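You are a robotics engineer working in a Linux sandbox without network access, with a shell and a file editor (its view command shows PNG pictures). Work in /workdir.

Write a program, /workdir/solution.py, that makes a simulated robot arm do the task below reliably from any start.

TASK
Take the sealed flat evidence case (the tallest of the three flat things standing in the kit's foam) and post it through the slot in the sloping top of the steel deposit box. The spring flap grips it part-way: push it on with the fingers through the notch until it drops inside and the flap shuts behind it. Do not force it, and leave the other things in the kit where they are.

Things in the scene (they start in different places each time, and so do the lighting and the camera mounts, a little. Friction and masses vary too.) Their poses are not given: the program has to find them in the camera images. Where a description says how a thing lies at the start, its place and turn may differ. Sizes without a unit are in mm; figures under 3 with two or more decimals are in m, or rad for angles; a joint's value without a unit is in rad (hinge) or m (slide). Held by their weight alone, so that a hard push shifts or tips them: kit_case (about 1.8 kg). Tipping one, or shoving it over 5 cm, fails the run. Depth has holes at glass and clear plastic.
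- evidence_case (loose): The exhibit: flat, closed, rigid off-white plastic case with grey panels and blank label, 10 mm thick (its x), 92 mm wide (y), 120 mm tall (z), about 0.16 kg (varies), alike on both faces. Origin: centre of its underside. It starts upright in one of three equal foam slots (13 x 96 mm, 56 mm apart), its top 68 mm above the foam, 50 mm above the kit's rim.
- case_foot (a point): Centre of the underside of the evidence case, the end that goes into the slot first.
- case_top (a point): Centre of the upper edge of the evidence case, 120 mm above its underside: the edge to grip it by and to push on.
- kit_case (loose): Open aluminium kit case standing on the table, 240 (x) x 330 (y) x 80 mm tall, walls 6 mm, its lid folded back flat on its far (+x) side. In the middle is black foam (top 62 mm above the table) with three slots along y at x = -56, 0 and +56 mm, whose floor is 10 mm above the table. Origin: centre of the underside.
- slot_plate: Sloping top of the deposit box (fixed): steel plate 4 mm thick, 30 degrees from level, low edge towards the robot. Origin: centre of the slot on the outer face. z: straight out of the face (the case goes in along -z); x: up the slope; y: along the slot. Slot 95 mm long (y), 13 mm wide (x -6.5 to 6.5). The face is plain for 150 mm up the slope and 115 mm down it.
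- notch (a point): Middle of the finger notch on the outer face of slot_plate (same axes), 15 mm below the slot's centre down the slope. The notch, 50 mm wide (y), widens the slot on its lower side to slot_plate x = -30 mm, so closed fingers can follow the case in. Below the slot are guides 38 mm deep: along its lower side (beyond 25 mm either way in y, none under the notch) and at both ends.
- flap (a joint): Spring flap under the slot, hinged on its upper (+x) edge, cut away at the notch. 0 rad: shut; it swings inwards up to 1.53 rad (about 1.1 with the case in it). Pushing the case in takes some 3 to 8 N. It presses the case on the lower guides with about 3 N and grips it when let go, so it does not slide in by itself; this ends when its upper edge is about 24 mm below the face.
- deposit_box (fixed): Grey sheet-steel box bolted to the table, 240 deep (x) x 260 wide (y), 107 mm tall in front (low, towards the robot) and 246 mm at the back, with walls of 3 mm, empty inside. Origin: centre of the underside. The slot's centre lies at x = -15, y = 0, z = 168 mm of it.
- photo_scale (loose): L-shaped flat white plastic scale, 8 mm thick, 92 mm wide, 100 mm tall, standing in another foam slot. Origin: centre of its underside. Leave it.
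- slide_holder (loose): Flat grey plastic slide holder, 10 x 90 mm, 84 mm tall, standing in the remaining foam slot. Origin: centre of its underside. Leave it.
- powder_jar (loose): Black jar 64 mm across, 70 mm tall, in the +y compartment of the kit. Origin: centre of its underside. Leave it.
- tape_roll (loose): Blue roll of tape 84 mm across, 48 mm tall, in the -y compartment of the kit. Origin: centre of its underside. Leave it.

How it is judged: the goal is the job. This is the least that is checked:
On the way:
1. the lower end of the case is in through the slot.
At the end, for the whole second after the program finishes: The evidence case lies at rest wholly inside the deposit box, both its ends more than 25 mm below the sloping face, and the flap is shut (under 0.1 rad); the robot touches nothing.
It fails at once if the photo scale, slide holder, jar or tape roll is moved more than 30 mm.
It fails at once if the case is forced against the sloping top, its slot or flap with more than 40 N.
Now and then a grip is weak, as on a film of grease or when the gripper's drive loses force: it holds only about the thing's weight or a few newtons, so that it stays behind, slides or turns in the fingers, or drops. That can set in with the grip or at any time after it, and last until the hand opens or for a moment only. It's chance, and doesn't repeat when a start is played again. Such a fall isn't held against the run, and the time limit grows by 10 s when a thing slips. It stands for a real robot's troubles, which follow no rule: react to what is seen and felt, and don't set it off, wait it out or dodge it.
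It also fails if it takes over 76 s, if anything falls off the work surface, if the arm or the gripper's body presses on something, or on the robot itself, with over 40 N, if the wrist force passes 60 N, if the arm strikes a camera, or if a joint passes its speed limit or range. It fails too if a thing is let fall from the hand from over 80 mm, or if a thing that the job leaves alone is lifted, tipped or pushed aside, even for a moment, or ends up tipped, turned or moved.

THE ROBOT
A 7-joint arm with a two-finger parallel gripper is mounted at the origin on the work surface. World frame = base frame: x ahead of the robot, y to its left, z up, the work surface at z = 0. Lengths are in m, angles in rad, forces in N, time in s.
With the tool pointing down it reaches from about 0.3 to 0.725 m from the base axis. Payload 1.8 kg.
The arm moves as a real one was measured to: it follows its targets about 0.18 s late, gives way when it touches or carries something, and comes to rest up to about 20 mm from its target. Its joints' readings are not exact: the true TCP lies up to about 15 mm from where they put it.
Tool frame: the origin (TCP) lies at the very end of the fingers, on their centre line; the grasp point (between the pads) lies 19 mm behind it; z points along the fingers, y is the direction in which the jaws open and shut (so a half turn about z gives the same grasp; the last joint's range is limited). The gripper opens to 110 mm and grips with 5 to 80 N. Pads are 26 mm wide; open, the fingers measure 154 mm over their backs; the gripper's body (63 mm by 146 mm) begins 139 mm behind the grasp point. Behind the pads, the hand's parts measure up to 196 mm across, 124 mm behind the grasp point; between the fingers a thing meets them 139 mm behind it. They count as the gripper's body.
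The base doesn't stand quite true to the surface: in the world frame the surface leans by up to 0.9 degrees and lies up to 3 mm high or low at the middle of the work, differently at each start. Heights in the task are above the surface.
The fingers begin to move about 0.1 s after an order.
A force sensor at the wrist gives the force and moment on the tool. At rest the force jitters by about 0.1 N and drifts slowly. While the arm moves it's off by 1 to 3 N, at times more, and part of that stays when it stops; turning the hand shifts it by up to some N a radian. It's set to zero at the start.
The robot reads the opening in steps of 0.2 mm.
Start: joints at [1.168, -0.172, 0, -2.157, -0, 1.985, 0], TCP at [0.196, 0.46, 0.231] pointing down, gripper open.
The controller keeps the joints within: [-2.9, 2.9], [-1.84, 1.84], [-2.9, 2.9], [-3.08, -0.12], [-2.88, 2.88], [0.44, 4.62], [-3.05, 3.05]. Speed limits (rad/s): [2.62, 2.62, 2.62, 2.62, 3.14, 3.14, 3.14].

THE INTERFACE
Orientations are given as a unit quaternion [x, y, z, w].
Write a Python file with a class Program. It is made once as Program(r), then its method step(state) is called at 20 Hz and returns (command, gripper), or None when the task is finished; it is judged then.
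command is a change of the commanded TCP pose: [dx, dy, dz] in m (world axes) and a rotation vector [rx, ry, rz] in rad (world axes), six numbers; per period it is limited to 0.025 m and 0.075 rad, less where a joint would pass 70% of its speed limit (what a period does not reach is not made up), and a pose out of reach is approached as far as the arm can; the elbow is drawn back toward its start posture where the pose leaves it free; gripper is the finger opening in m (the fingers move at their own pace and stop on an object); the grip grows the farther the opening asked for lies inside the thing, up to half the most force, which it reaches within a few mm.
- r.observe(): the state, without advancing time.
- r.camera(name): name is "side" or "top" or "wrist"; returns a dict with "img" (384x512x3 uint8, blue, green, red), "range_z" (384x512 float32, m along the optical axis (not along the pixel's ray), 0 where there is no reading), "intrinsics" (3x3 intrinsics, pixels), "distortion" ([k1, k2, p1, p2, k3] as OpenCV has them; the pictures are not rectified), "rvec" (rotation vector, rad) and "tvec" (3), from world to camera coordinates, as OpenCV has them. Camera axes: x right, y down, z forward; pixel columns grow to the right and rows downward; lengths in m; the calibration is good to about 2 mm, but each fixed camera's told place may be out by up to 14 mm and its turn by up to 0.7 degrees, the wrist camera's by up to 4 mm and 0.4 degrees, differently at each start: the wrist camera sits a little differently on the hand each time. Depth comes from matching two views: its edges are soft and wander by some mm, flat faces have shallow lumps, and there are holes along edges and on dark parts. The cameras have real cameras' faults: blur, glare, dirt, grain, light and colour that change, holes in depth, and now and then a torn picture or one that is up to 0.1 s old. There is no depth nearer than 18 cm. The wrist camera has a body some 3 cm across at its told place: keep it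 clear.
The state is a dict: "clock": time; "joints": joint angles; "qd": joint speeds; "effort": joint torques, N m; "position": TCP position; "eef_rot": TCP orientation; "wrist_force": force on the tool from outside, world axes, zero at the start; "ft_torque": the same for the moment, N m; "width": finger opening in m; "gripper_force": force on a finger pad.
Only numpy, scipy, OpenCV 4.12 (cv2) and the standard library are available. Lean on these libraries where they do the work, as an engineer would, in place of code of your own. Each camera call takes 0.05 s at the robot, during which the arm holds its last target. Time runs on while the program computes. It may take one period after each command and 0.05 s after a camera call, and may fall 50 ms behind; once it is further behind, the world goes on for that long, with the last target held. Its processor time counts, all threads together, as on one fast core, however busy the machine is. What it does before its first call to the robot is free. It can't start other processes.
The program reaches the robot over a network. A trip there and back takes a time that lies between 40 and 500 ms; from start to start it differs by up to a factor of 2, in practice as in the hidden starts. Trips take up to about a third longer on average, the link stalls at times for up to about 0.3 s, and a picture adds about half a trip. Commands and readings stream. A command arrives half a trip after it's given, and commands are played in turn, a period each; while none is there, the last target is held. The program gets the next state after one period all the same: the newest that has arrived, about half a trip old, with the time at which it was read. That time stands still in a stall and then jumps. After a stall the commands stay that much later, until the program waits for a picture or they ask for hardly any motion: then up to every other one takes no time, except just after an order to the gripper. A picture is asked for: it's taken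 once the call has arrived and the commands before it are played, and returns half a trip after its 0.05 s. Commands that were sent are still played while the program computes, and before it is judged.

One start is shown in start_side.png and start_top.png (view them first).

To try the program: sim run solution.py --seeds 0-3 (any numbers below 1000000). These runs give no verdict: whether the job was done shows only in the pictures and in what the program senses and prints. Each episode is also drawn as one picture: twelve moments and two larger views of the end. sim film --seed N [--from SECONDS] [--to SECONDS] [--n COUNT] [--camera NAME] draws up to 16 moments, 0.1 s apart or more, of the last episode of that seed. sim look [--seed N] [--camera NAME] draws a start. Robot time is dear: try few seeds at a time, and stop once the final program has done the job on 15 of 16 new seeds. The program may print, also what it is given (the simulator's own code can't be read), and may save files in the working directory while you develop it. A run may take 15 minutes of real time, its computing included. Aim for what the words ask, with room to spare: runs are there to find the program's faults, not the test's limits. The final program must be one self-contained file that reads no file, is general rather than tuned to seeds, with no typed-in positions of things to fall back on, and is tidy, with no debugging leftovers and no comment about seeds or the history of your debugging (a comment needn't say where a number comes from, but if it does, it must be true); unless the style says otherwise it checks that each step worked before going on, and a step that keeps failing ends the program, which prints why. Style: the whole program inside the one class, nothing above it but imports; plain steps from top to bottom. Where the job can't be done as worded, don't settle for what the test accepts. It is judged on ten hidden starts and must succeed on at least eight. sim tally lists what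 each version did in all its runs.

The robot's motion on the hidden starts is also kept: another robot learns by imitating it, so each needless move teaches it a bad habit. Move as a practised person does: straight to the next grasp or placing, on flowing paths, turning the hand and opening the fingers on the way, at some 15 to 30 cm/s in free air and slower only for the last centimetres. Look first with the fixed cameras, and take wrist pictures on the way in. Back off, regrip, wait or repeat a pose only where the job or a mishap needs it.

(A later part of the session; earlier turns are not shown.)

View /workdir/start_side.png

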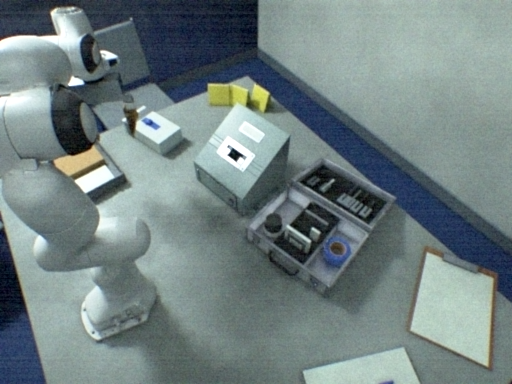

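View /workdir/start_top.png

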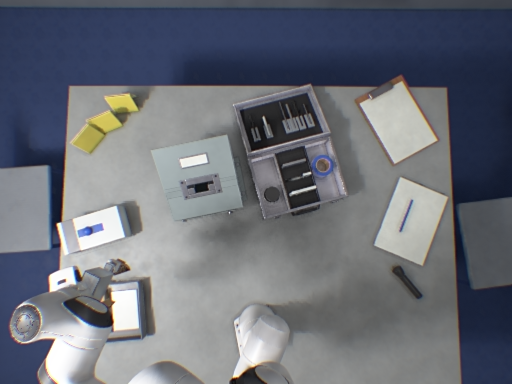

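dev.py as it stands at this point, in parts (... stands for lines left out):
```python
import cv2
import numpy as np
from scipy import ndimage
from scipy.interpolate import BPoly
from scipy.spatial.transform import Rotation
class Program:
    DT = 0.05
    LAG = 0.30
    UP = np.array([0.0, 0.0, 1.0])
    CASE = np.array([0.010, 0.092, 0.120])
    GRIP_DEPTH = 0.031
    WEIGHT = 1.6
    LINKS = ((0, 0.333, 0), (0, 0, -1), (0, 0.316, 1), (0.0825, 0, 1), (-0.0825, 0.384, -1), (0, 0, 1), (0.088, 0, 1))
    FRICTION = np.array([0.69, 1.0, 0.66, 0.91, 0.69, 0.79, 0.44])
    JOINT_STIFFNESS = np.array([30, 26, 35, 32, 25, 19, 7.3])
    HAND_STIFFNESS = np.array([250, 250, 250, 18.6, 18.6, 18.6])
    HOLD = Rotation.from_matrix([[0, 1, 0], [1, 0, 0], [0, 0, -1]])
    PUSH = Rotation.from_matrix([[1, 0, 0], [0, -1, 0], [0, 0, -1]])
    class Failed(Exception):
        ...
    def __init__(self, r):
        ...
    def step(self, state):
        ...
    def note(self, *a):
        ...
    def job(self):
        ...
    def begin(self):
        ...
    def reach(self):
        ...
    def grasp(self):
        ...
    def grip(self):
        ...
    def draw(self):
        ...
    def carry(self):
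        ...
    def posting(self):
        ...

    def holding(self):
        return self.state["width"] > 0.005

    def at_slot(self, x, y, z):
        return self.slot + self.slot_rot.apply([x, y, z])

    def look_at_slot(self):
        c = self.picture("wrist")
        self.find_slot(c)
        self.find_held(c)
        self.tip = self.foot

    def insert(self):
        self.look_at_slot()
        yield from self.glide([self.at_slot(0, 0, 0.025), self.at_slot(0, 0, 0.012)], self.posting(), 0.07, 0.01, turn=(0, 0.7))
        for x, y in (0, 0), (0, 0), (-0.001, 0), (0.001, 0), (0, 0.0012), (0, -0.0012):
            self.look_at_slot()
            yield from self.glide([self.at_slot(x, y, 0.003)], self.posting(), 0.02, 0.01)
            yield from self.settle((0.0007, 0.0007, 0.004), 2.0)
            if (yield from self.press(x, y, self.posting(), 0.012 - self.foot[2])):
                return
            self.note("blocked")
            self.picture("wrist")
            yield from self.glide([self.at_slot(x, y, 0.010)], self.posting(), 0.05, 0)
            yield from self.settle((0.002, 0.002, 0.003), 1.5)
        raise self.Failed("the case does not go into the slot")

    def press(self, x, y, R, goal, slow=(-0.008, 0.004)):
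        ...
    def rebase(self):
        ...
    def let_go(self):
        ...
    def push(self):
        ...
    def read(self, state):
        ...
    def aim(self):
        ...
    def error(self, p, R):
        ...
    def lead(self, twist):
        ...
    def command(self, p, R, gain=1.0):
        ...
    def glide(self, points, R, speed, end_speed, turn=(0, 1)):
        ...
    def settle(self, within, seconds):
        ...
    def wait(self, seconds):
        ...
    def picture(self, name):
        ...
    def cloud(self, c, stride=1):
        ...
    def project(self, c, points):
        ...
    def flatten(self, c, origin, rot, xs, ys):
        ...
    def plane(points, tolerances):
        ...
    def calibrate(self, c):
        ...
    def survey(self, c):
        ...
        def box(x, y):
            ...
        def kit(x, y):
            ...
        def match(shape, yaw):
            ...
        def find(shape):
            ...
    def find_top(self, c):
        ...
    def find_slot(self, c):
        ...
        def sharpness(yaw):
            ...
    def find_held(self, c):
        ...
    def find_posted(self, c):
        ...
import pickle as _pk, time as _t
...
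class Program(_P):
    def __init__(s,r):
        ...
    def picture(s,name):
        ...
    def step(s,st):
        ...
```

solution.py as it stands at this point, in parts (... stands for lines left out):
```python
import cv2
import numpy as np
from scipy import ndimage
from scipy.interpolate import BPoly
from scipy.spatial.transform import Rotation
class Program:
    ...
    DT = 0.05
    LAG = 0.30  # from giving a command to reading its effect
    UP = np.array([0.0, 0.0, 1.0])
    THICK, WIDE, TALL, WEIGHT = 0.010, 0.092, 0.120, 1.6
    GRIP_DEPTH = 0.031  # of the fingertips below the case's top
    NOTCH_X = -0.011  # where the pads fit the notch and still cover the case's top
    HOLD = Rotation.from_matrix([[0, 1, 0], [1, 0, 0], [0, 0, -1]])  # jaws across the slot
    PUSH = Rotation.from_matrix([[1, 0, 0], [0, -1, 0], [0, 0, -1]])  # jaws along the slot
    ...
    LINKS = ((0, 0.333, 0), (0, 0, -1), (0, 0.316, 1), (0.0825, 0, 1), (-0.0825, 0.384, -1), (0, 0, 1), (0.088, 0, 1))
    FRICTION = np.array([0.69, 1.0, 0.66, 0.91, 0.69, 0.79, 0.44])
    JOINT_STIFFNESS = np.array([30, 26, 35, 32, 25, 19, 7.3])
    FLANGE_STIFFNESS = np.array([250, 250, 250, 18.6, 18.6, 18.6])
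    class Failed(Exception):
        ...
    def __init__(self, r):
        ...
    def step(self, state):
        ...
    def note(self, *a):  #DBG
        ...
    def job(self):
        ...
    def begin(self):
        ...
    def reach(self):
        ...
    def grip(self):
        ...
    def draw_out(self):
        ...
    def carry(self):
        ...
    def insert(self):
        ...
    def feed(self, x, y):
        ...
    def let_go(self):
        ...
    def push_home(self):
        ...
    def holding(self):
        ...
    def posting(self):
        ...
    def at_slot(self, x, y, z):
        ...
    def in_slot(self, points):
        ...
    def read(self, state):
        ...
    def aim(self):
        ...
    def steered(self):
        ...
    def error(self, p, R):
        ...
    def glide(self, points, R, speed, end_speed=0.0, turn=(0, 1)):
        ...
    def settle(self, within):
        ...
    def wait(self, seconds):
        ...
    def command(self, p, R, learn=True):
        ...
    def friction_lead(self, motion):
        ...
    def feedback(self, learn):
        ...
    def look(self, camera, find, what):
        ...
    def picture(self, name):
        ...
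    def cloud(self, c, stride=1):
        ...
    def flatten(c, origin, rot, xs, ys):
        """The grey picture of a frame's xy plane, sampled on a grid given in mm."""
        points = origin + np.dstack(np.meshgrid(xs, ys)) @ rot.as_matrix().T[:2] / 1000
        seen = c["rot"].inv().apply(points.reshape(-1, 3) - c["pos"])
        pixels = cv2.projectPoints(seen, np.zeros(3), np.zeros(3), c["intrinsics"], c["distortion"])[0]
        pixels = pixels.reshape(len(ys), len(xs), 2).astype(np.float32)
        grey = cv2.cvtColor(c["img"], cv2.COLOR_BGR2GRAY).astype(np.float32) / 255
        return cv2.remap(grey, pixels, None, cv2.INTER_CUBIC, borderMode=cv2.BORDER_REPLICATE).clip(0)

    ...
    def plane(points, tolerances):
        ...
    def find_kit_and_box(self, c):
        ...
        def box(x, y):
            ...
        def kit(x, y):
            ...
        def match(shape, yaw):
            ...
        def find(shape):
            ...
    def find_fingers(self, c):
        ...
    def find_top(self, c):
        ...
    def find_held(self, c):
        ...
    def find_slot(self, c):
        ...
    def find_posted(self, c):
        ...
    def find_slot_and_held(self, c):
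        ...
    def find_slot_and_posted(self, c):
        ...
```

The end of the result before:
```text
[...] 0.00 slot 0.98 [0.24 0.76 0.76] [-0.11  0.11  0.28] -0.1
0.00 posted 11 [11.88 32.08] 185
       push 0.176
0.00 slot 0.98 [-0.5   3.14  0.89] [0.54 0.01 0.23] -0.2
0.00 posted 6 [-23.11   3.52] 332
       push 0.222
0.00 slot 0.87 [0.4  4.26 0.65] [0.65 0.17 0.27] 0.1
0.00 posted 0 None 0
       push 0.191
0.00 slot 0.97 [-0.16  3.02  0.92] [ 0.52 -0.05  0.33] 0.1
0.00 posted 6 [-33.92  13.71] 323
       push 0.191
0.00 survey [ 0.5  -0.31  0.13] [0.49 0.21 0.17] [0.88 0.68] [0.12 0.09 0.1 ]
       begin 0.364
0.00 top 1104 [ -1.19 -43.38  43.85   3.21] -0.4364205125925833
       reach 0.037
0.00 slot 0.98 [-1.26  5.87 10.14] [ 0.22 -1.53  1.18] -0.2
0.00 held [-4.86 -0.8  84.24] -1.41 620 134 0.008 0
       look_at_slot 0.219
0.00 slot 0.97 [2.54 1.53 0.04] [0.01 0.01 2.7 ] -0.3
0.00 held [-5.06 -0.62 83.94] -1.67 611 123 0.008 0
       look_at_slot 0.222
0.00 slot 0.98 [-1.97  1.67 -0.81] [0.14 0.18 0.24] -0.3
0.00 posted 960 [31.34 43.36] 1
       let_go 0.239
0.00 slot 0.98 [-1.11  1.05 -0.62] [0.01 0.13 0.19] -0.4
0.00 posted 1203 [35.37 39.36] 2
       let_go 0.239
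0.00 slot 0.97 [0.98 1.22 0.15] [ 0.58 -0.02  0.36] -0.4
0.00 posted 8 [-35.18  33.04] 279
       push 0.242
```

```bash
cd /workdir; python3 - <<'E'
s=open('solution.py').read()
a=s.index("        points = origin + np.dstack(np.meshgrid");b=s.index("        grey = cv2.cvtColor")
s=s[:a]+'''        axes = (c["rot"].inv() * rot).as_matrix()[:, :2] / 1000
        first = c["rot"].inv().apply(origin - c["pos"]) + axes @ (xs[0], ys[0])
        to_camera = np.c_[axes * (xs[1] - xs[0], ys[1] - ys[0]), first]
        maps = cv2.initUndistortRectifyMap(c["intrinsics"], c["distortion"], np.linalg.inv(to_camera), np.eye(3),
                                           (len(xs), len(ys)), cv2.CV_32FC1)
'''+s[b:]
s=s.replace("cv2.remap(grey, pixels, None, cv2.INTER_CUBIC","cv2.remap(grey, *maps, cv2.INTER_CUBIC")
open('solution.py','w').write(s)
E
OPENBLAS_NUM_THREADS=1 python3 - <<'E'
import pickle,time,glob,numpy as np
from solution import Program
np.set_printoptions(precision=2,suppress=True,linewidth=200)
p=Program(None);p.width=.008;p.state={'gripper_force':0}
for f in glob.glob('data/r_*')[:1]:
    log,pics=pickle.load(open(f,'rb'))
    for n,c,s,v in pics:
        p.__dict__.update(v);t=time.process_time()
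        if n=='begin':p.find_kit_and_box(c)
        elif n=='reach':p.find_top(c)
        elif n=='look_at_slot':p.find_slot_and_held(c)
        elif n in('let_go','push'):p.find_slot_and_posted(c)
        else:continue
        print('      ',n,round(time.process_time()-t,3))
E
cat solution.py wrap.txt > dev.py; sim run dev.py --seeds 4-9 | tee l1.txt
```

```text
0.00 survey [ 0.52 -0.13  0.13] [0.52 0.27 0.17] [0.85 0.72] [0.12 0.09 0.09]
       begin 0.098
0.00 top 1002 [ 12.81 -69.15  18.63   4.92] -0.624273904889692
       reach 0.029
0.00 slot 0.94 [  6.59 -20.75   6.18] [ 0.31 -0.25  2.53] -0.5
0.00 held [ 2.44  0.   84.18] -1.13 728 121 0.008 0
       look_at_slot 0.023
0.00 slot 0.93 [-1.74  0.09 -0.41] [ 0.03  0.1  -0.15] -0.3
0.00 held [ 2.4   0.5  84.07] -1.04 748 135 0.008 0
       look_at_slot 0.019
0.00 slot 0.92 [-1.89  1.75 -0.55] [ 0.19  0.08 -0.03] -0.4
0.00 posted 1107 [41.26 46.37] 4
       let_go 0.025
0.00 slot 0.92 [-1.16  0.67 -0.4 ] [ 0.05  0.07 -0.21] -0.3
0.00 posted 1 [18.57 18.57] 187
       let_go 0.026
seed 4: ran (25.95 s, 0.13 s of it while the program computed)
  peaks (forces smoothed over 0.04 s; joint_speed as a share of its limit): {'wrist_N': 22.7, 'joint_speed': 0.39}
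  printed:
    0.12 survey [0.5425 0.1525 0.13  ] [ 0.5528 -0.2296  0.168 ] [0.8019 0.7195] [0.0901 0.1264 0.0929]
    0.36 mount [1.1794 1.7396 0.    ]
    2.98 top 1084 [ 15.0754 -47.5388  39.3948   4.4326] -1.4540329543964512
    5.03 settle 19 [-0.674  -0.071  -6.4985]
    5.80 held [-3.6632 -0.25   83.4275] -0.59 612 135 0.008029 39.988558882473626
    6.53 held [-4.2561 -0.8    82.6364] -1.04 606 169 0.008029 39.98857750080333
    9.05 slot 0.98 [ 4.0291 -6.4795  6.3993] [-0.3543 -0.0329  2.9571] 0.0
    9.05 held [-4.3986 -0.75   82.8549] -1.24 618 158 0.008029 39.989809182546594
    9.75 slot 0.97 [-0.5966  0.1483 -0.2346] [-0.0058  0.0343  0.0669] -0.2
    9.75 held [-3.8839 -0.625  83.1866] -0.81 616 159 0.008029 39.9899142894688
    10.76 feed [-0.834   0.0131  7.8166] [-0.859   0.0188 -0.6844]
    10.96 feed [-0.4985  0.3499  4.0109] [-0.177   0.5236 -0.4511]
    11.16 feed [-0.5434  0.3028  0.5069] [-0.3874  0.2755 -0.2644]
    11.36 feed [-0.0207  0.4211 -2.5338] [-1.3255  0.8807  3.3566]
    11.56 feed [ 0.4326  0.5159 -2.5526] [-1.84    1.2507  4.0376]
    11.76 feed [ 0.9824  1.2471 -2.9693] [-2.1911  1.7406  7.2444]
    11.96 feed [ 1.3221  1.4397 -3.0568] [-2.2885  1.4241  7.601 ]
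    12.16 feed [ 2.0139  2.3845 -3.7155] [-3.5745  2.6254 13.6788]
    The case met the rim of the slot: lining it up again.
    13.56 settle 5 [ 2.0748 -0.3074 -3.7202]
    13.73 slot 0.98 [0.0543 0.1499 0.301 ] [-0.0194  0.0311  0.0784] -0.4
    13.73 held [-4.2198 -0.25   82.9211] -1.06 619 155 0.008029 39.99495905503217
    14.93 feed [-4.3284  0.3744  3.2547] [-0.2441 -0.3659 -0.4219]
    15.13 feed [-4.5215  0.0634  0.4706] [ 0.0922 -0.2148 -0.5084]
    15.33 feed [-2.7718  0.5711  1.0974] [ 0.1858 -0.4359 -0.8072]
    15.53 feed [-1.2078  0.8511  1.9808] [-0.1664 -0.3766 -0.3604]
    15.73 feed [-0.9312  0.4357  2.2054] [-0.0884 -0.3063 -0.3055]
    15.93 feed [-0.6903  0.141   2.3915] [-0.0066 -0.179  -0.0791]
    16.13 feed [-0.1339  0.5204  2.4685] [-0.2141 -0.2698 -0.2061]
    16.33 feed [0.7767 0.8332 2.2811] [-0.2864 -0.3917 -0.0103]
    16.53 feed [ 0.1393 -0.1703 -2.7463] [ 0.0723 -0.3628 -0.3732]
    16.73 feed [-0.8635 -0.6553 -6.2066] [-0.7216  0.2541  2.7694]
    16.93 feed [ 0.3669 -0.5598 -6.2217] [-0.405  -0.1763  3.7241]
    17.13 feed [ 1.2047 -0.4932 -9.549 ] [-1.0582  0.0269  5.5162]
    18.26 held [-2.7611  0.     83.4079] -0.25 620 114 0.008029 40.01467628404498
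    19.26 settle 2 [ 1.6253 -5.7628 -7.2814]
    19.43 slot 0.98 [-0.352   0.9105  0.0205] [-0.1231  0.0648 -0.0443] -0.2
    19.43 posted 1367 [40.3524 45.1257] 3
    21.34 posted 2962 [13.4683 44.7041] 17
    21.34 push [-9.7903 -1.2557 57.1726] [0. 0. 0.]
    21.64 push [-11.5267  -1.721   55.9066] [0.2417 0.0451 0.6377]
    21.94 push [-13.7314  -3.1556  39.3577] [ 0.6017 -0.4839  1.7147]
    22.24 push [-12.6319   0.9567  19.8796] [ 0.1446  0.3259 -0.4407]
    22.54 push [-10.3358   0.0606   2.3816] [ 0.3498  0.3698 -0.1537]
    22.84 push [-10.3769   0.8582 -15.0607] [ 0.0762 -0.9165  0.6849]
    24.39 settle 1 [ -3.3689   2.0099 -10.7674]
    24.56 posted 10 [ 3.5188 35.3698] 352
    The case is in the box and the flap is shut.
    file 35721
seed 5: ran (16.47 s, 0.07 s of it while the program computed)
  peaks (forces smoothed over 0.04 s; joint_speed as a share of its limit): {'wrist_N': 5.18, 'joint_speed': 0.3}
  printed:
    0.12 survey [ 0.5798 -0.2376  0.13  ] [0.5429 0.2411 0.168 ] [0.8614 0.7385] [0.0899 0.0899 0.1228]
    0.48 mount [2.8582 2.2527 0.    ]
    4.20 top 1051 [  8.632  -50.9802  37.341   -1.6523] -1.012316841349756
    5.30 settle 1 [-0.0628  0.0682  3.5806]
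    5.79 held [-2.1791  0.     81.6836] -0.69 657 130 0.008029 39.99425329760015
    6.52 held [-2.026   0.5    81.4907] -0.68 653 152 0.008029 39.99402601566544
    9.55 slot 0.97 [ 1.7588 -0.8336  8.1064] [ 1.074  -0.7726  1.2836] -0.2
    9.55 held [-2.7567  0.8    81.2809] -1.03 654 124 0.008029 39.99526546337279
    10.24 slot 0.98 [-0.3604  0.1097 -0.1066] [ 0.0415 -0.0264  0.1864] -0.4
    10.24 held [-2.466   0.8    81.3693] -0.81 656 145 0.008029 39.99522886320733
    11.24 feed [ 1.1967 -0.5855  6.869 ] [0.6803 1.0639 0.2725]
    11.44 feed [-0.1149  0.8766  3.9952] [0.3111 1.1939 0.6546]
    11.64 feed [-0.4696  1.3378  2.0435] [0.5627 1.5914 0.9322]
    11.84 feed [-0.0301  0.009   0.4814] [0.0996 0.8493 0.9225]
    12.04 feed [ 0.6734 -0.1112  0.384 ] [0.1461 1.1014 0.9006]
    12.24 feed [ 1.0561 -0.4557 -1.9487] [0.7161 0.9705 1.1616]
    12.44 feed [ 0.9485  0.5185 -5.1889] [0.5288 0.4201 3.8019]
    12.64 feed [ 1.4671  1.4501 -4.8974] [-0.2102  0.1853  4.5283]
    12.84 feed [ 2.0006  1.9406 -7.6637] [-1.5267  0.4013  6.6202]
    13.92 held [-1.4659  0.     81.6794] -0.25 633 127 0.008029 40.0024151802063
    14.97 settle 2 [-0.0108 -0.7965 -4.4308]
    15.13 slot 0.98 [-1.5182  0.3682 -0.0703] [-0.0368  0.1233 -0.15  ] -0.3
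    15.13 posted 0 None 136
    The case is in the box and the flap is shut.
    file 27862
seed 6: ran (21.79 s, 0.16 s of it while the program computed)
  peaks (forces smoothed over 0.04 s; joint_speed as a share of its limit): {'wrist_N': 4.78, 'joint_speed': 0.39}
  printed:
    0.14 survey [0.4575 0.2725 0.13  ] [ 0.5876 -0.2212  0.168 ] [0.8193 0.6675] [0.0687 0.1255 0.0931]
    0.42 mount [-0.2326  2.5345  0.    ]
    2.77 top 1183 [ 16.4517 -45.7973  42.0965  10.2991] 0.19569563496616335
    4.78 settle 19 [-1.2189  0.2481 -6.3875]
    5.35 held [-2.5158 -0.8    82.6368] -0.54 587 204 0.008029 39.996301643550396
    6.08 held [-2.3711 -0.8    82.6569] -0.41 583 247 0.008029 39.9964742269367
    9.05 slot 0.97 [-4.8804 -4.942  12.9473] [-0.8766  0.1922  1.1236] -0.2
    9.05 held [-2.4287 -0.375  82.6144] -0.5 589 241 0.008029 39.999125489492116
    9.70 slot 0.98 [-0.226   0.4021 -0.0416] [0.0019 0.0293 0.2883] -0.2
    9.70 held [-2.1021 -0.8    82.7482] -0.31 601 240 0.008029 39.99923166374197
    10.90 feed [-0.9023 -0.2814  5.4667] [ 0.2893 -0.3127  0.7558]
    11.10 feed [-0.2501  0.0406  2.7836] [-0.037  -0.031   0.6895]
    11.30 feed [0.0838 0.6682 0.0325] [ 0.293  -0.115   0.5631]
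    11.50 feed [ 0.4593  0.9626 -1.6153] [0.2973 0.0979 0.641 ]
    11.70 feed [ 0.2861  0.0077 -5.215 ] [0.2249 0.3671 3.3243]
    11.90 feed [ 1.0366 -0.1943 -4.5699] [-0.066  -0.039   1.0945]
    12.10 feed [ 1.2044  0.1226 -6.0355] [-1.0147  0.0004  5.5533]
    12.30 feed [ 1.4406  0.2449 -9.062 ] [-1.0845  0.1347  6.5183]
    13.53 held [-2.1427  0.25   82.4404] -0.37 589 163 0.008029 40.01549347038406
    14.58 settle 3 [ 1.0532 -6.2882 -5.2749]
    14.98 slot 0.98 [0.0769 1.2918 0.6908] [-0.1225  0.0613  0.1   ] 0.2
    14.98 posted 1093 [34.1556 38.3382] 9
    16.93 posted 2822 [12.4598 37.9754] 15
    16.93 push [-10.1786  -0.6655  55.0894] [0. 0. 0.]
    17.24 push [-10.8487  -2.2315  52.594 ] [-0.2873  0.41    0.1532]
    17.54 push [-15.3509  -5.4763  38.0907] [-0.763  -0.2482 -0.8581]
    17.84 push [-10.5123  -1.2509  19.5871] [-0.7453  0.2157 -0.2544]
    18.14 push [-7.5803  3.2217  0.6033] [ 0.1434 -0.1831 -0.5854]
    18.44 push [-10.692    0.6725 -18.0528] [-0.3259  0.054  -0.6619]
    20.04 settle 3 [ -5.736    2.1404 -14.3154]
    20.38 posted 3 [18.3935 34.3564] 345
    The case is in the box and the flap is shut.
    file 2254
seed 7: ran (34.94 s, 0.1 s of it while the program computed)
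  peaks (forces smoothed over 0.04 s; joint_speed as a share of its limit): {'wrist_N': 9.41, 'joint_speed': 0.37}
  printed:
    0.12 survey [ 0.4974 -0.2522  0.13  ] [0.5227 0.2402 0.168 ] [0.8591 0.712 ] [0.1241 0.0907 0.0941]
    0.32 mount [-0.2067  0.7048  0.    ]
    4.00 top 1133 [ -2.8455 -50.8153  37.2472   3.1587] -0.7864073537014054
    6.05 settle 19 [-0.4725 -1.4761 -7.4487]
    6.50 held [-1.1191  0.     82.5115] -1.65 700 115 0.008029 39.992453596469204
    7.19 held [-0.638  -0.5    82.9318] -1.39 696 151 0.008029 39.99105228050877
    10.11 slot 0.98 [ 6.6449 -2.6304 11.1658] [-0.0876 -1.3746  1.336 ] 0.0
    10.11 held [-0.7081 -0.375  82.7684] -1.38 699 139 0.008029 39.992666088437545
    10.69 slot 0.98 [-0.2969  0.5642 -0.2005] [ 0.0462 -0.0433  0.0614] -0.1
    10.69 held [-0.9831  0.     82.7135] -1.48 706 139 0.008029 39.99256438713928
    12.11 feed [ 0.0971 -0.1749  6.2605] [ 0.103  -0.8526 -1.2052]
    12.31 feed [ 1.0049 -0.2536  2.9132] [ 0.3362 -0.7283 -1.0794]
    12.51 feed [ 0.9295 -0.2221 -1.3734] [-0.6694 -0.153   2.8922]
    12.71 feed [ 1.5114  0.4486 -1.7789] [-0.6517 -0.2858  3.305 ]
    12.91 feed [ 1.5349  0.5876 -1.8813] [-0.4509 -0.2318  3.9208]
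    13.11 feed [ 1.5264  0.6717 -1.9292] [-0.608  -0.1125  4.6818]
    13.31 feed [ 1.4908  0.8524 -2.0236] [-0.4653 -0.103   5.1661]
    13.51 feed [ 1.5557  1.0129 -2.0931] [-0.5417  0.0304  5.9576]
    13.71 feed [ 1.5866  1.2001 -2.2019] [-0.7762  0.0838  6.6922]
    13.91 feed [ 1.6266  1.3209 -2.3113] [-0.9333  0.2252  7.5527]
    14.11 feed [ 1.6689  1.4805 -2.3949] [-1.084   0.1141  7.8169]
    14.31 feed [ 1.7763  1.581  -2.4429] [-1.2693  0.1567  8.3319]
    The case met the rim of the slot: lining it up again.
    16.16 settle 19 [-0.4073  3.7805 -0.9048]
    16.55 slot 0.98 [-0.124   0.9946 -0.2153] [ 0.132  -0.0248 -0.0389] -0.3
    16.55 held [-1.4658 -0.25   82.3556] -1.72 680 132 0.008029 39.99634805659298
    17.35 feed [0.8407 0.5316 6.2688] [-0.1068 -0.457   0.4289]
    17.55 feed [0.6319 0.1351 6.0974] [-0.1938 -0.0695  0.25  ]
    17.75 feed [2.3872 0.7275 5.6619] [-0.2464 -0.268   0.4156]
    17.95 feed [1.6569 0.676  2.9166] [0.189  0.0425 0.3092]
    18.15 feed [0.4097 0.0034 1.6221] [-0.3842 -0.0518  0.6654]
    18.35 feed [ 0.7151 -0.0321  1.4334] [-0.2833 -0.1166  1.0972]
    18.55 feed [ 1.738   0.9786 -0.4548] [-1.1038 -0.6229  6.4033]
    18.75 feed [ 1.9075  1.0014 -0.3858] [-1.6049 -0.8222  6.569 ]
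    18.95 feed [ 1.9553  0.978  -0.3615] [-1.4625 -0.7003  5.6829]
    19.15 feed [ 1.929   0.9307 -0.3673] [-1.13   -0.6902  5.5887]
    19.35 feed [ 1.8867  0.9192 -0.3799] [-0.8342 -0.2052  5.6428]
    19.55 feed [ 1.8781  0.8505 -0.3735] [-0.6247 -0.129   5.6072]
    19.75 feed [ 1.7758  0.8799 -0.399 ] [-0.6026 -0.0384  6.1019]
    19.95 feed [ 1.7212  0.8267 -0.4325] [-0.6192  0.2001  6.5382]
    20.15 feed [ 1.7166  0.7997 -0.4399] [-0.4684  0.4003  6.5443]
    20.35 feed [ 1.6464  0.7474 -0.4635] [-0.5225  0.1576  6.6088]
    The case met the rim of the slot: lining it up again.
    21.35 settle 4 [ 2.0933  1.9075 -2.8637]
    21.50 slot 0.98 [-0.1798  0.1057 -0.0429] [-0.0203 -0.0149 -0.0391] -0.3
    21.50 held [-1.0845 -0.125  82.5778] -1.57 701 144 0.008029 39.99622431176249
    22.10 feed [-3.4616  1.3739  7.0017] [-0.2686 -0.1698 -0.6223]
    22.30 feed [-4.3472  1.7251  4.3441] [-0.1571 -0.6258 -0.7615]
    22.50 feed [-3.5368  0.7193  4.4525] [-0.081  -0.533  -0.8599]
    22.70 feed [-1.6167  0.6019  5.2331] [ 0.2251 -0.1009 -1.1021]
    22.90 feed [-0.2509  0.7442  5.7363] [ 0.0568 -0.1025 -0.6704]
    23.10 feed [-0.4112  0.6039  5.3735] [-0.0764 -0.0907 -0.4964]
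    23.30 feed [-0.5922  0.4632  4.9602] [-0.3085 -0.4721 -0.7871]
    23.50 feed [-0.0425  0.3384  4.8255] [-0.5434 -0.2748 -0.9593]
    23.70 feed [0.1825 0.1188 4.4614] [-0.2788 -0.1966 -0.9658]
    23.90 feed [-0.1104 -0.2046  3.9117] [-0.1146 -0.3405 -1.0611]
    24.10 feed [-0.6123 -0.4542  3.131 ] [-0.406  -0.3932 -0.8851]
    24.30 feed [-0.4366 -0.4382  2.756 ] [-0.1032 -0.2299 -0.4938]
    24.50 feed [-0.2912 -0.5468  2.4274] [-0.5019 -0.3016 -0.7477]
    24.70 feed [-0.5003 -0.8109  1.9468] [-0.354  -0.3811 -0.4311]
    24.90 feed [-0.7348 -0.9454  1.5256] [-0.15   -0.5588 -0.697 ]
    25.10 feed [-0.7623 -0.9923  1.1566] [-0.1884 -0.6206 -0.5722]
    25.30 feed [-0.4365 -0.8756  0.7347] [ 0.1223 -0.2649 -0.3669]
    25.50 feed [ 0.3851 -0.3317  0.1219] [ 0.197  -0.4072 -0.3731]
    25.70 feed [ 1.7017  0.3813 -0.5086] [ 0.0442 -0.5247 -0.2751]
    25.90 feed [ 2.8113  2.437  -4.751 ] [-2.6004 -0.7151  0.0426]
    26.10 feed [ 3.084   2.3494 -6.494 ] [-3.6532 -0.9639  5.2525]
    26.30 feed [ 3.0978  2.3816 -8.8059] [-4.5847 -0.1536  5.9855]
    27.34 held [-1.1179  0.     82.5378] -1.57 703 103 0.008029 39.996597189456224
    28.40 settle 3 [ 4.0208 -6.8677 -7.2375]
    28.61 slot 0.98 [-1.1053  0.8063 -0.0797] [-0.0282  0.0947  0.0055] -0.1
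    28.61 posted 1342 [33.264  40.1042] 7
    30.51 posted 2953 [12.3896 39.8836] 3
    30.51 push [-11.1171  -0.5055  53.5619] [0. 0. 0.]
    30.82 push [-10.0774  -1.185   51.9003] [-0.7411 -0.7707  0.5543]
    31.12 push [-11.1801  -3.4935  33.5008] [-0.1195 -1.199  -0.5388]
    31.42 push [-12.9693   1.0163  14.8391] [-0.5679  0.1762  0.6338]
    31.72 push [-10.5861  -0.798   -2.7917] [-0.1604 -0.2086 -0.3835]
    32.02 push [-11.8488  -0.4722 -20.8447] [-1.4438 -0.1732 -0.3368]
    33.42 settle 0 [ -2.8655  -0.6512 -12.7425]
    33.56 posted 11 [-25.0867  26.1745] 372
    The case is in the box and the flap is shut.
    file 23066
seed 8: ran (16.99 s, 0.15 s of it while the program computed)
  peaks (forces smoothed over 0.04 s; joint_speed as a share of its limit): {'wrist_N': 4.94, 'joint_speed': 0.24}
  printed:
    0.12 survey [0.4275 0.2425 0.13  ] [ 0.5776 -0.2362  0.168 ] [0.8334 0.6684] [0.0899 0.1237 0.0892]
    0.37 mount [-0.8207  0.4199  0.    ]
    2.67 top 1191 [  6.7471 -39.7562  47.9502   5.0751] -1.2090808672373987
    3.72 settle 1 [-0.0368  0.6606  2.8733]
    4.17 held [-0.247  -0.5    83.3626] -0.06 629 194 0.008029 39.9941686168313
    4.89 held [-0.7795 -0.25   83.2702] -0.22 630 242 0.008029 39.99441831372678
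    7.73 slot 0.98 [-4.5335 -1.7269 10.3081] [-0.3567 -0.4023  2.229 ] 0.1
    7.73 held [-1.1455 -0.125  82.945 ] -0.46 628 237 0.008029 39.99606639146805
    8.33 slot 0.99 [-0.4017  0.5372 -0.0512] [ 0.0411 -0.0236  0.0674] -0.2
    8.33 held [-1.3566  0.125  82.8362] -0.67 631 232 0.008029 39.99641582602635
    9.34 feed [-1.373  -0.1948  5.8315] [-0.8895  0.4696 -0.424 ]
    9.54 feed [-0.9537  0.7918  2.9029] [-1.1706  0.5851 -0.6048]
    9.74 feed [0.5411 0.516  4.403 ] [-0.8212  0.2576 -0.1715]
    9.94 feed [ 1.8225 -0.2159  5.9202] [-0.5579  0.5913 -0.2544]
    10.14 feed [1.9141 1.0334 6.4746] [-0.6082  0.4594 -0.0111]
    10.34 feed [0.3423 2.0612 5.9164] [-0.7002  0.3678 -0.569 ]
    10.54 feed [-1.0615  1.6033  4.7977] [-0.7678  0.3708 -0.496 ]
    10.74 feed [-2.1643  1.1364  3.5641] [-0.6595  0.2761 -0.216 ]
    10.94 feed [-1.933   1.2352  2.5801] [-1.0528  0.3125 -0.295 ]
    11.14 feed [-1.732   1.3525  2.2046] [-0.4552  0.7231 -0.1843]
    11.34 feed [-2.0091  1.1101  0.7996] [-0.6935  0.2193 -0.5706]
    11.54 feed [-1.9486  0.9777  0.6917] [-0.8676  0.4119 -0.4748]
    11.74 feed [-1.7889  1.0013  0.5873] [-0.8464  0.3432  0.1858]
    11.94 feed [-1.535   1.0446 -0.0106] [-0.6889  0.2814 -0.6355]
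    12.14 feed [-1.4651  0.9454 -1.4495] [-1.2095  0.2645 -0.0312]
    12.34 feed [-1.227   0.3159 -2.5182] [-0.7577  0.7427  0.0162]
    12.54 feed [-0.5401 -0.4227 -3.2051] [-0.7888  0.2357 -0.5105]
    12.74 feed [-0.0348 -0.7016 -3.7843] [-0.4897  0.2931 -0.4009]
    12.94 feed [ 1.1724 -0.928  -5.0059] [-1.2519  1.4606  3.9698]
    13.14 feed [  0.9919  -1.0001 -10.5956] [-2.3115  0.8572  4.406 ]
    14.35 held [-0.1813  0.     83.2128] 0.08 630 162 0.008029 40.021773781788426
    15.41 settle 4 [ 0.8715 -8.3456 -6.4634]
    15.60 slot 0.99 [-0.7258  0.9607  0.6454] [-0.1704  0.1266 -0.083 ] -0.5
    15.60 posted 12 [ 9.5361 26.4389] 195
    The case is in the box and the flap is shut.
    file 9362
seed 9: ran (20.21 s, 0.09 s of it while the program computed)
  peaks (forces smoothed over 0.04 s; joint_speed as a share of its limit): {'wrist_N': 4.38, 'joint_speed': 0.37}
  printed:
    0.11 survey [ 0.5625 -0.1675  0.13  ] [0.5678 0.2246 0.168 ] [0.8376 0.7107] [0.089  0.1246 0.0893]
    0.34 mount [0.3984 3.1323 0.    ]
    3.73 top 1118 [-12.3864 -52.9523  34.9811   4.7635] -1.5978487571989324
    4.93 settle 3 [-3.2062  1.1952 -2.6733]
    5.37 held [-2.6049  0.     81.6848] -1.52 638 119 0.008029 40.00271594908554
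    6.05 held [-2.5648 -0.25   81.7124] -1.59 637 128 0.008029 39.99989482574165
    8.63 slot 0.96 [-19.9322 -10.1633  18.1421] [-0.0881 -0.2266  2.2729] 0.0
    8.63 held [-2.7542  0.25   81.5089] -1.56 645 138 0.008029 39.999586942582255
    9.38 slot 0.96 [-0.3601  0.8372 -0.0771] [ 0.1511 -0.1063  0.0275] 0.5
    9.38 held [-2.7178  0.125  81.6022] -1.54 634 138 0.008029 39.99970896830064
    10.38 feed [-0.3925 -0.4268  7.264 ] [ 0.5376 -0.5855  0.2457]
    10.58 feed [-0.368  -0.0321  3.708 ] [0.2109 0.0011 0.4931]
    10.78 feed [-0.2682 -0.0039  0.2718] [ 0.1416 -0.5474  1.0458]
    10.98 feed [-0.1994 -0.1411 -3.0766] [ 0.664  -0.3483  0.9899]
    11.18 feed [-0.0726 -0.1615 -5.5968] [-0.3855 -0.5713  4.4224]
    11.38 feed [ 0.31   -0.0463 -8.1287] [-0.7836 -1.1655  5.1111]
    12.54 held [ 0.157   0.     82.9901] 0.12 641 98 0.008029 40.01028229482472
    13.55 settle 1 [ 0.4192 -3.1676 -6.3628]
    13.68 slot 0.95 [-0.9855  1.3834  0.0087] [ 0.005   0.0472 -0.0392] -0.3
    13.68 posted 1274 [44.9245 47.7214] 0
    15.58 posted 3200 [13.9739 47.4878] 1
    15.58 push [-10.5819  -0.3585  61.4898] [0. 0. 0.]
    15.88 push [-10.4336  -0.1516  59.5655] [-0.3714 -0.6986  0.243 ]
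    16.18 push [-11.8523   0.3146  41.866 ] [-0.7953  0.3784  0.3976]
    16.48 push [-12.2341  -1.0784  23.857 ] [-0.0358  0.0347 -0.1084]
    16.78 push [-10.1321  -3.9727   5.6441] [-0.8013 -0.4456  0.9746]
    17.08 push [-10.7604  -1.4123 -13.0151] [ 0.1977 -0.9983 -0.0598]
    17.38 push [-11.8101   1.1255 -29.0395] [-0.4699 -0.8233 -0.4345]
    18.68 settle 1 [ -1.8507  -0.7261 -12.5085]
    18.88 posted 6 [-1.1361 35.1174] 375
    The case is in the box and the flap is shut.
    file 41663
seed 4 drawn, picture: /workdir/pics/film_19_4.png
seed 5 drawn, picture: /workdir/pics/film_19_5.png
seed 6 drawn, picture: /workdir/pics/film_19_6.png
seed 7 drawn, picture: /workdir/pics/film_19_7.png
seed 8 drawn, picture: /workdir/pics/film_19_8.png
seed 9 drawn, picture: /workdir/pics/film_19_9.png
6 run
```

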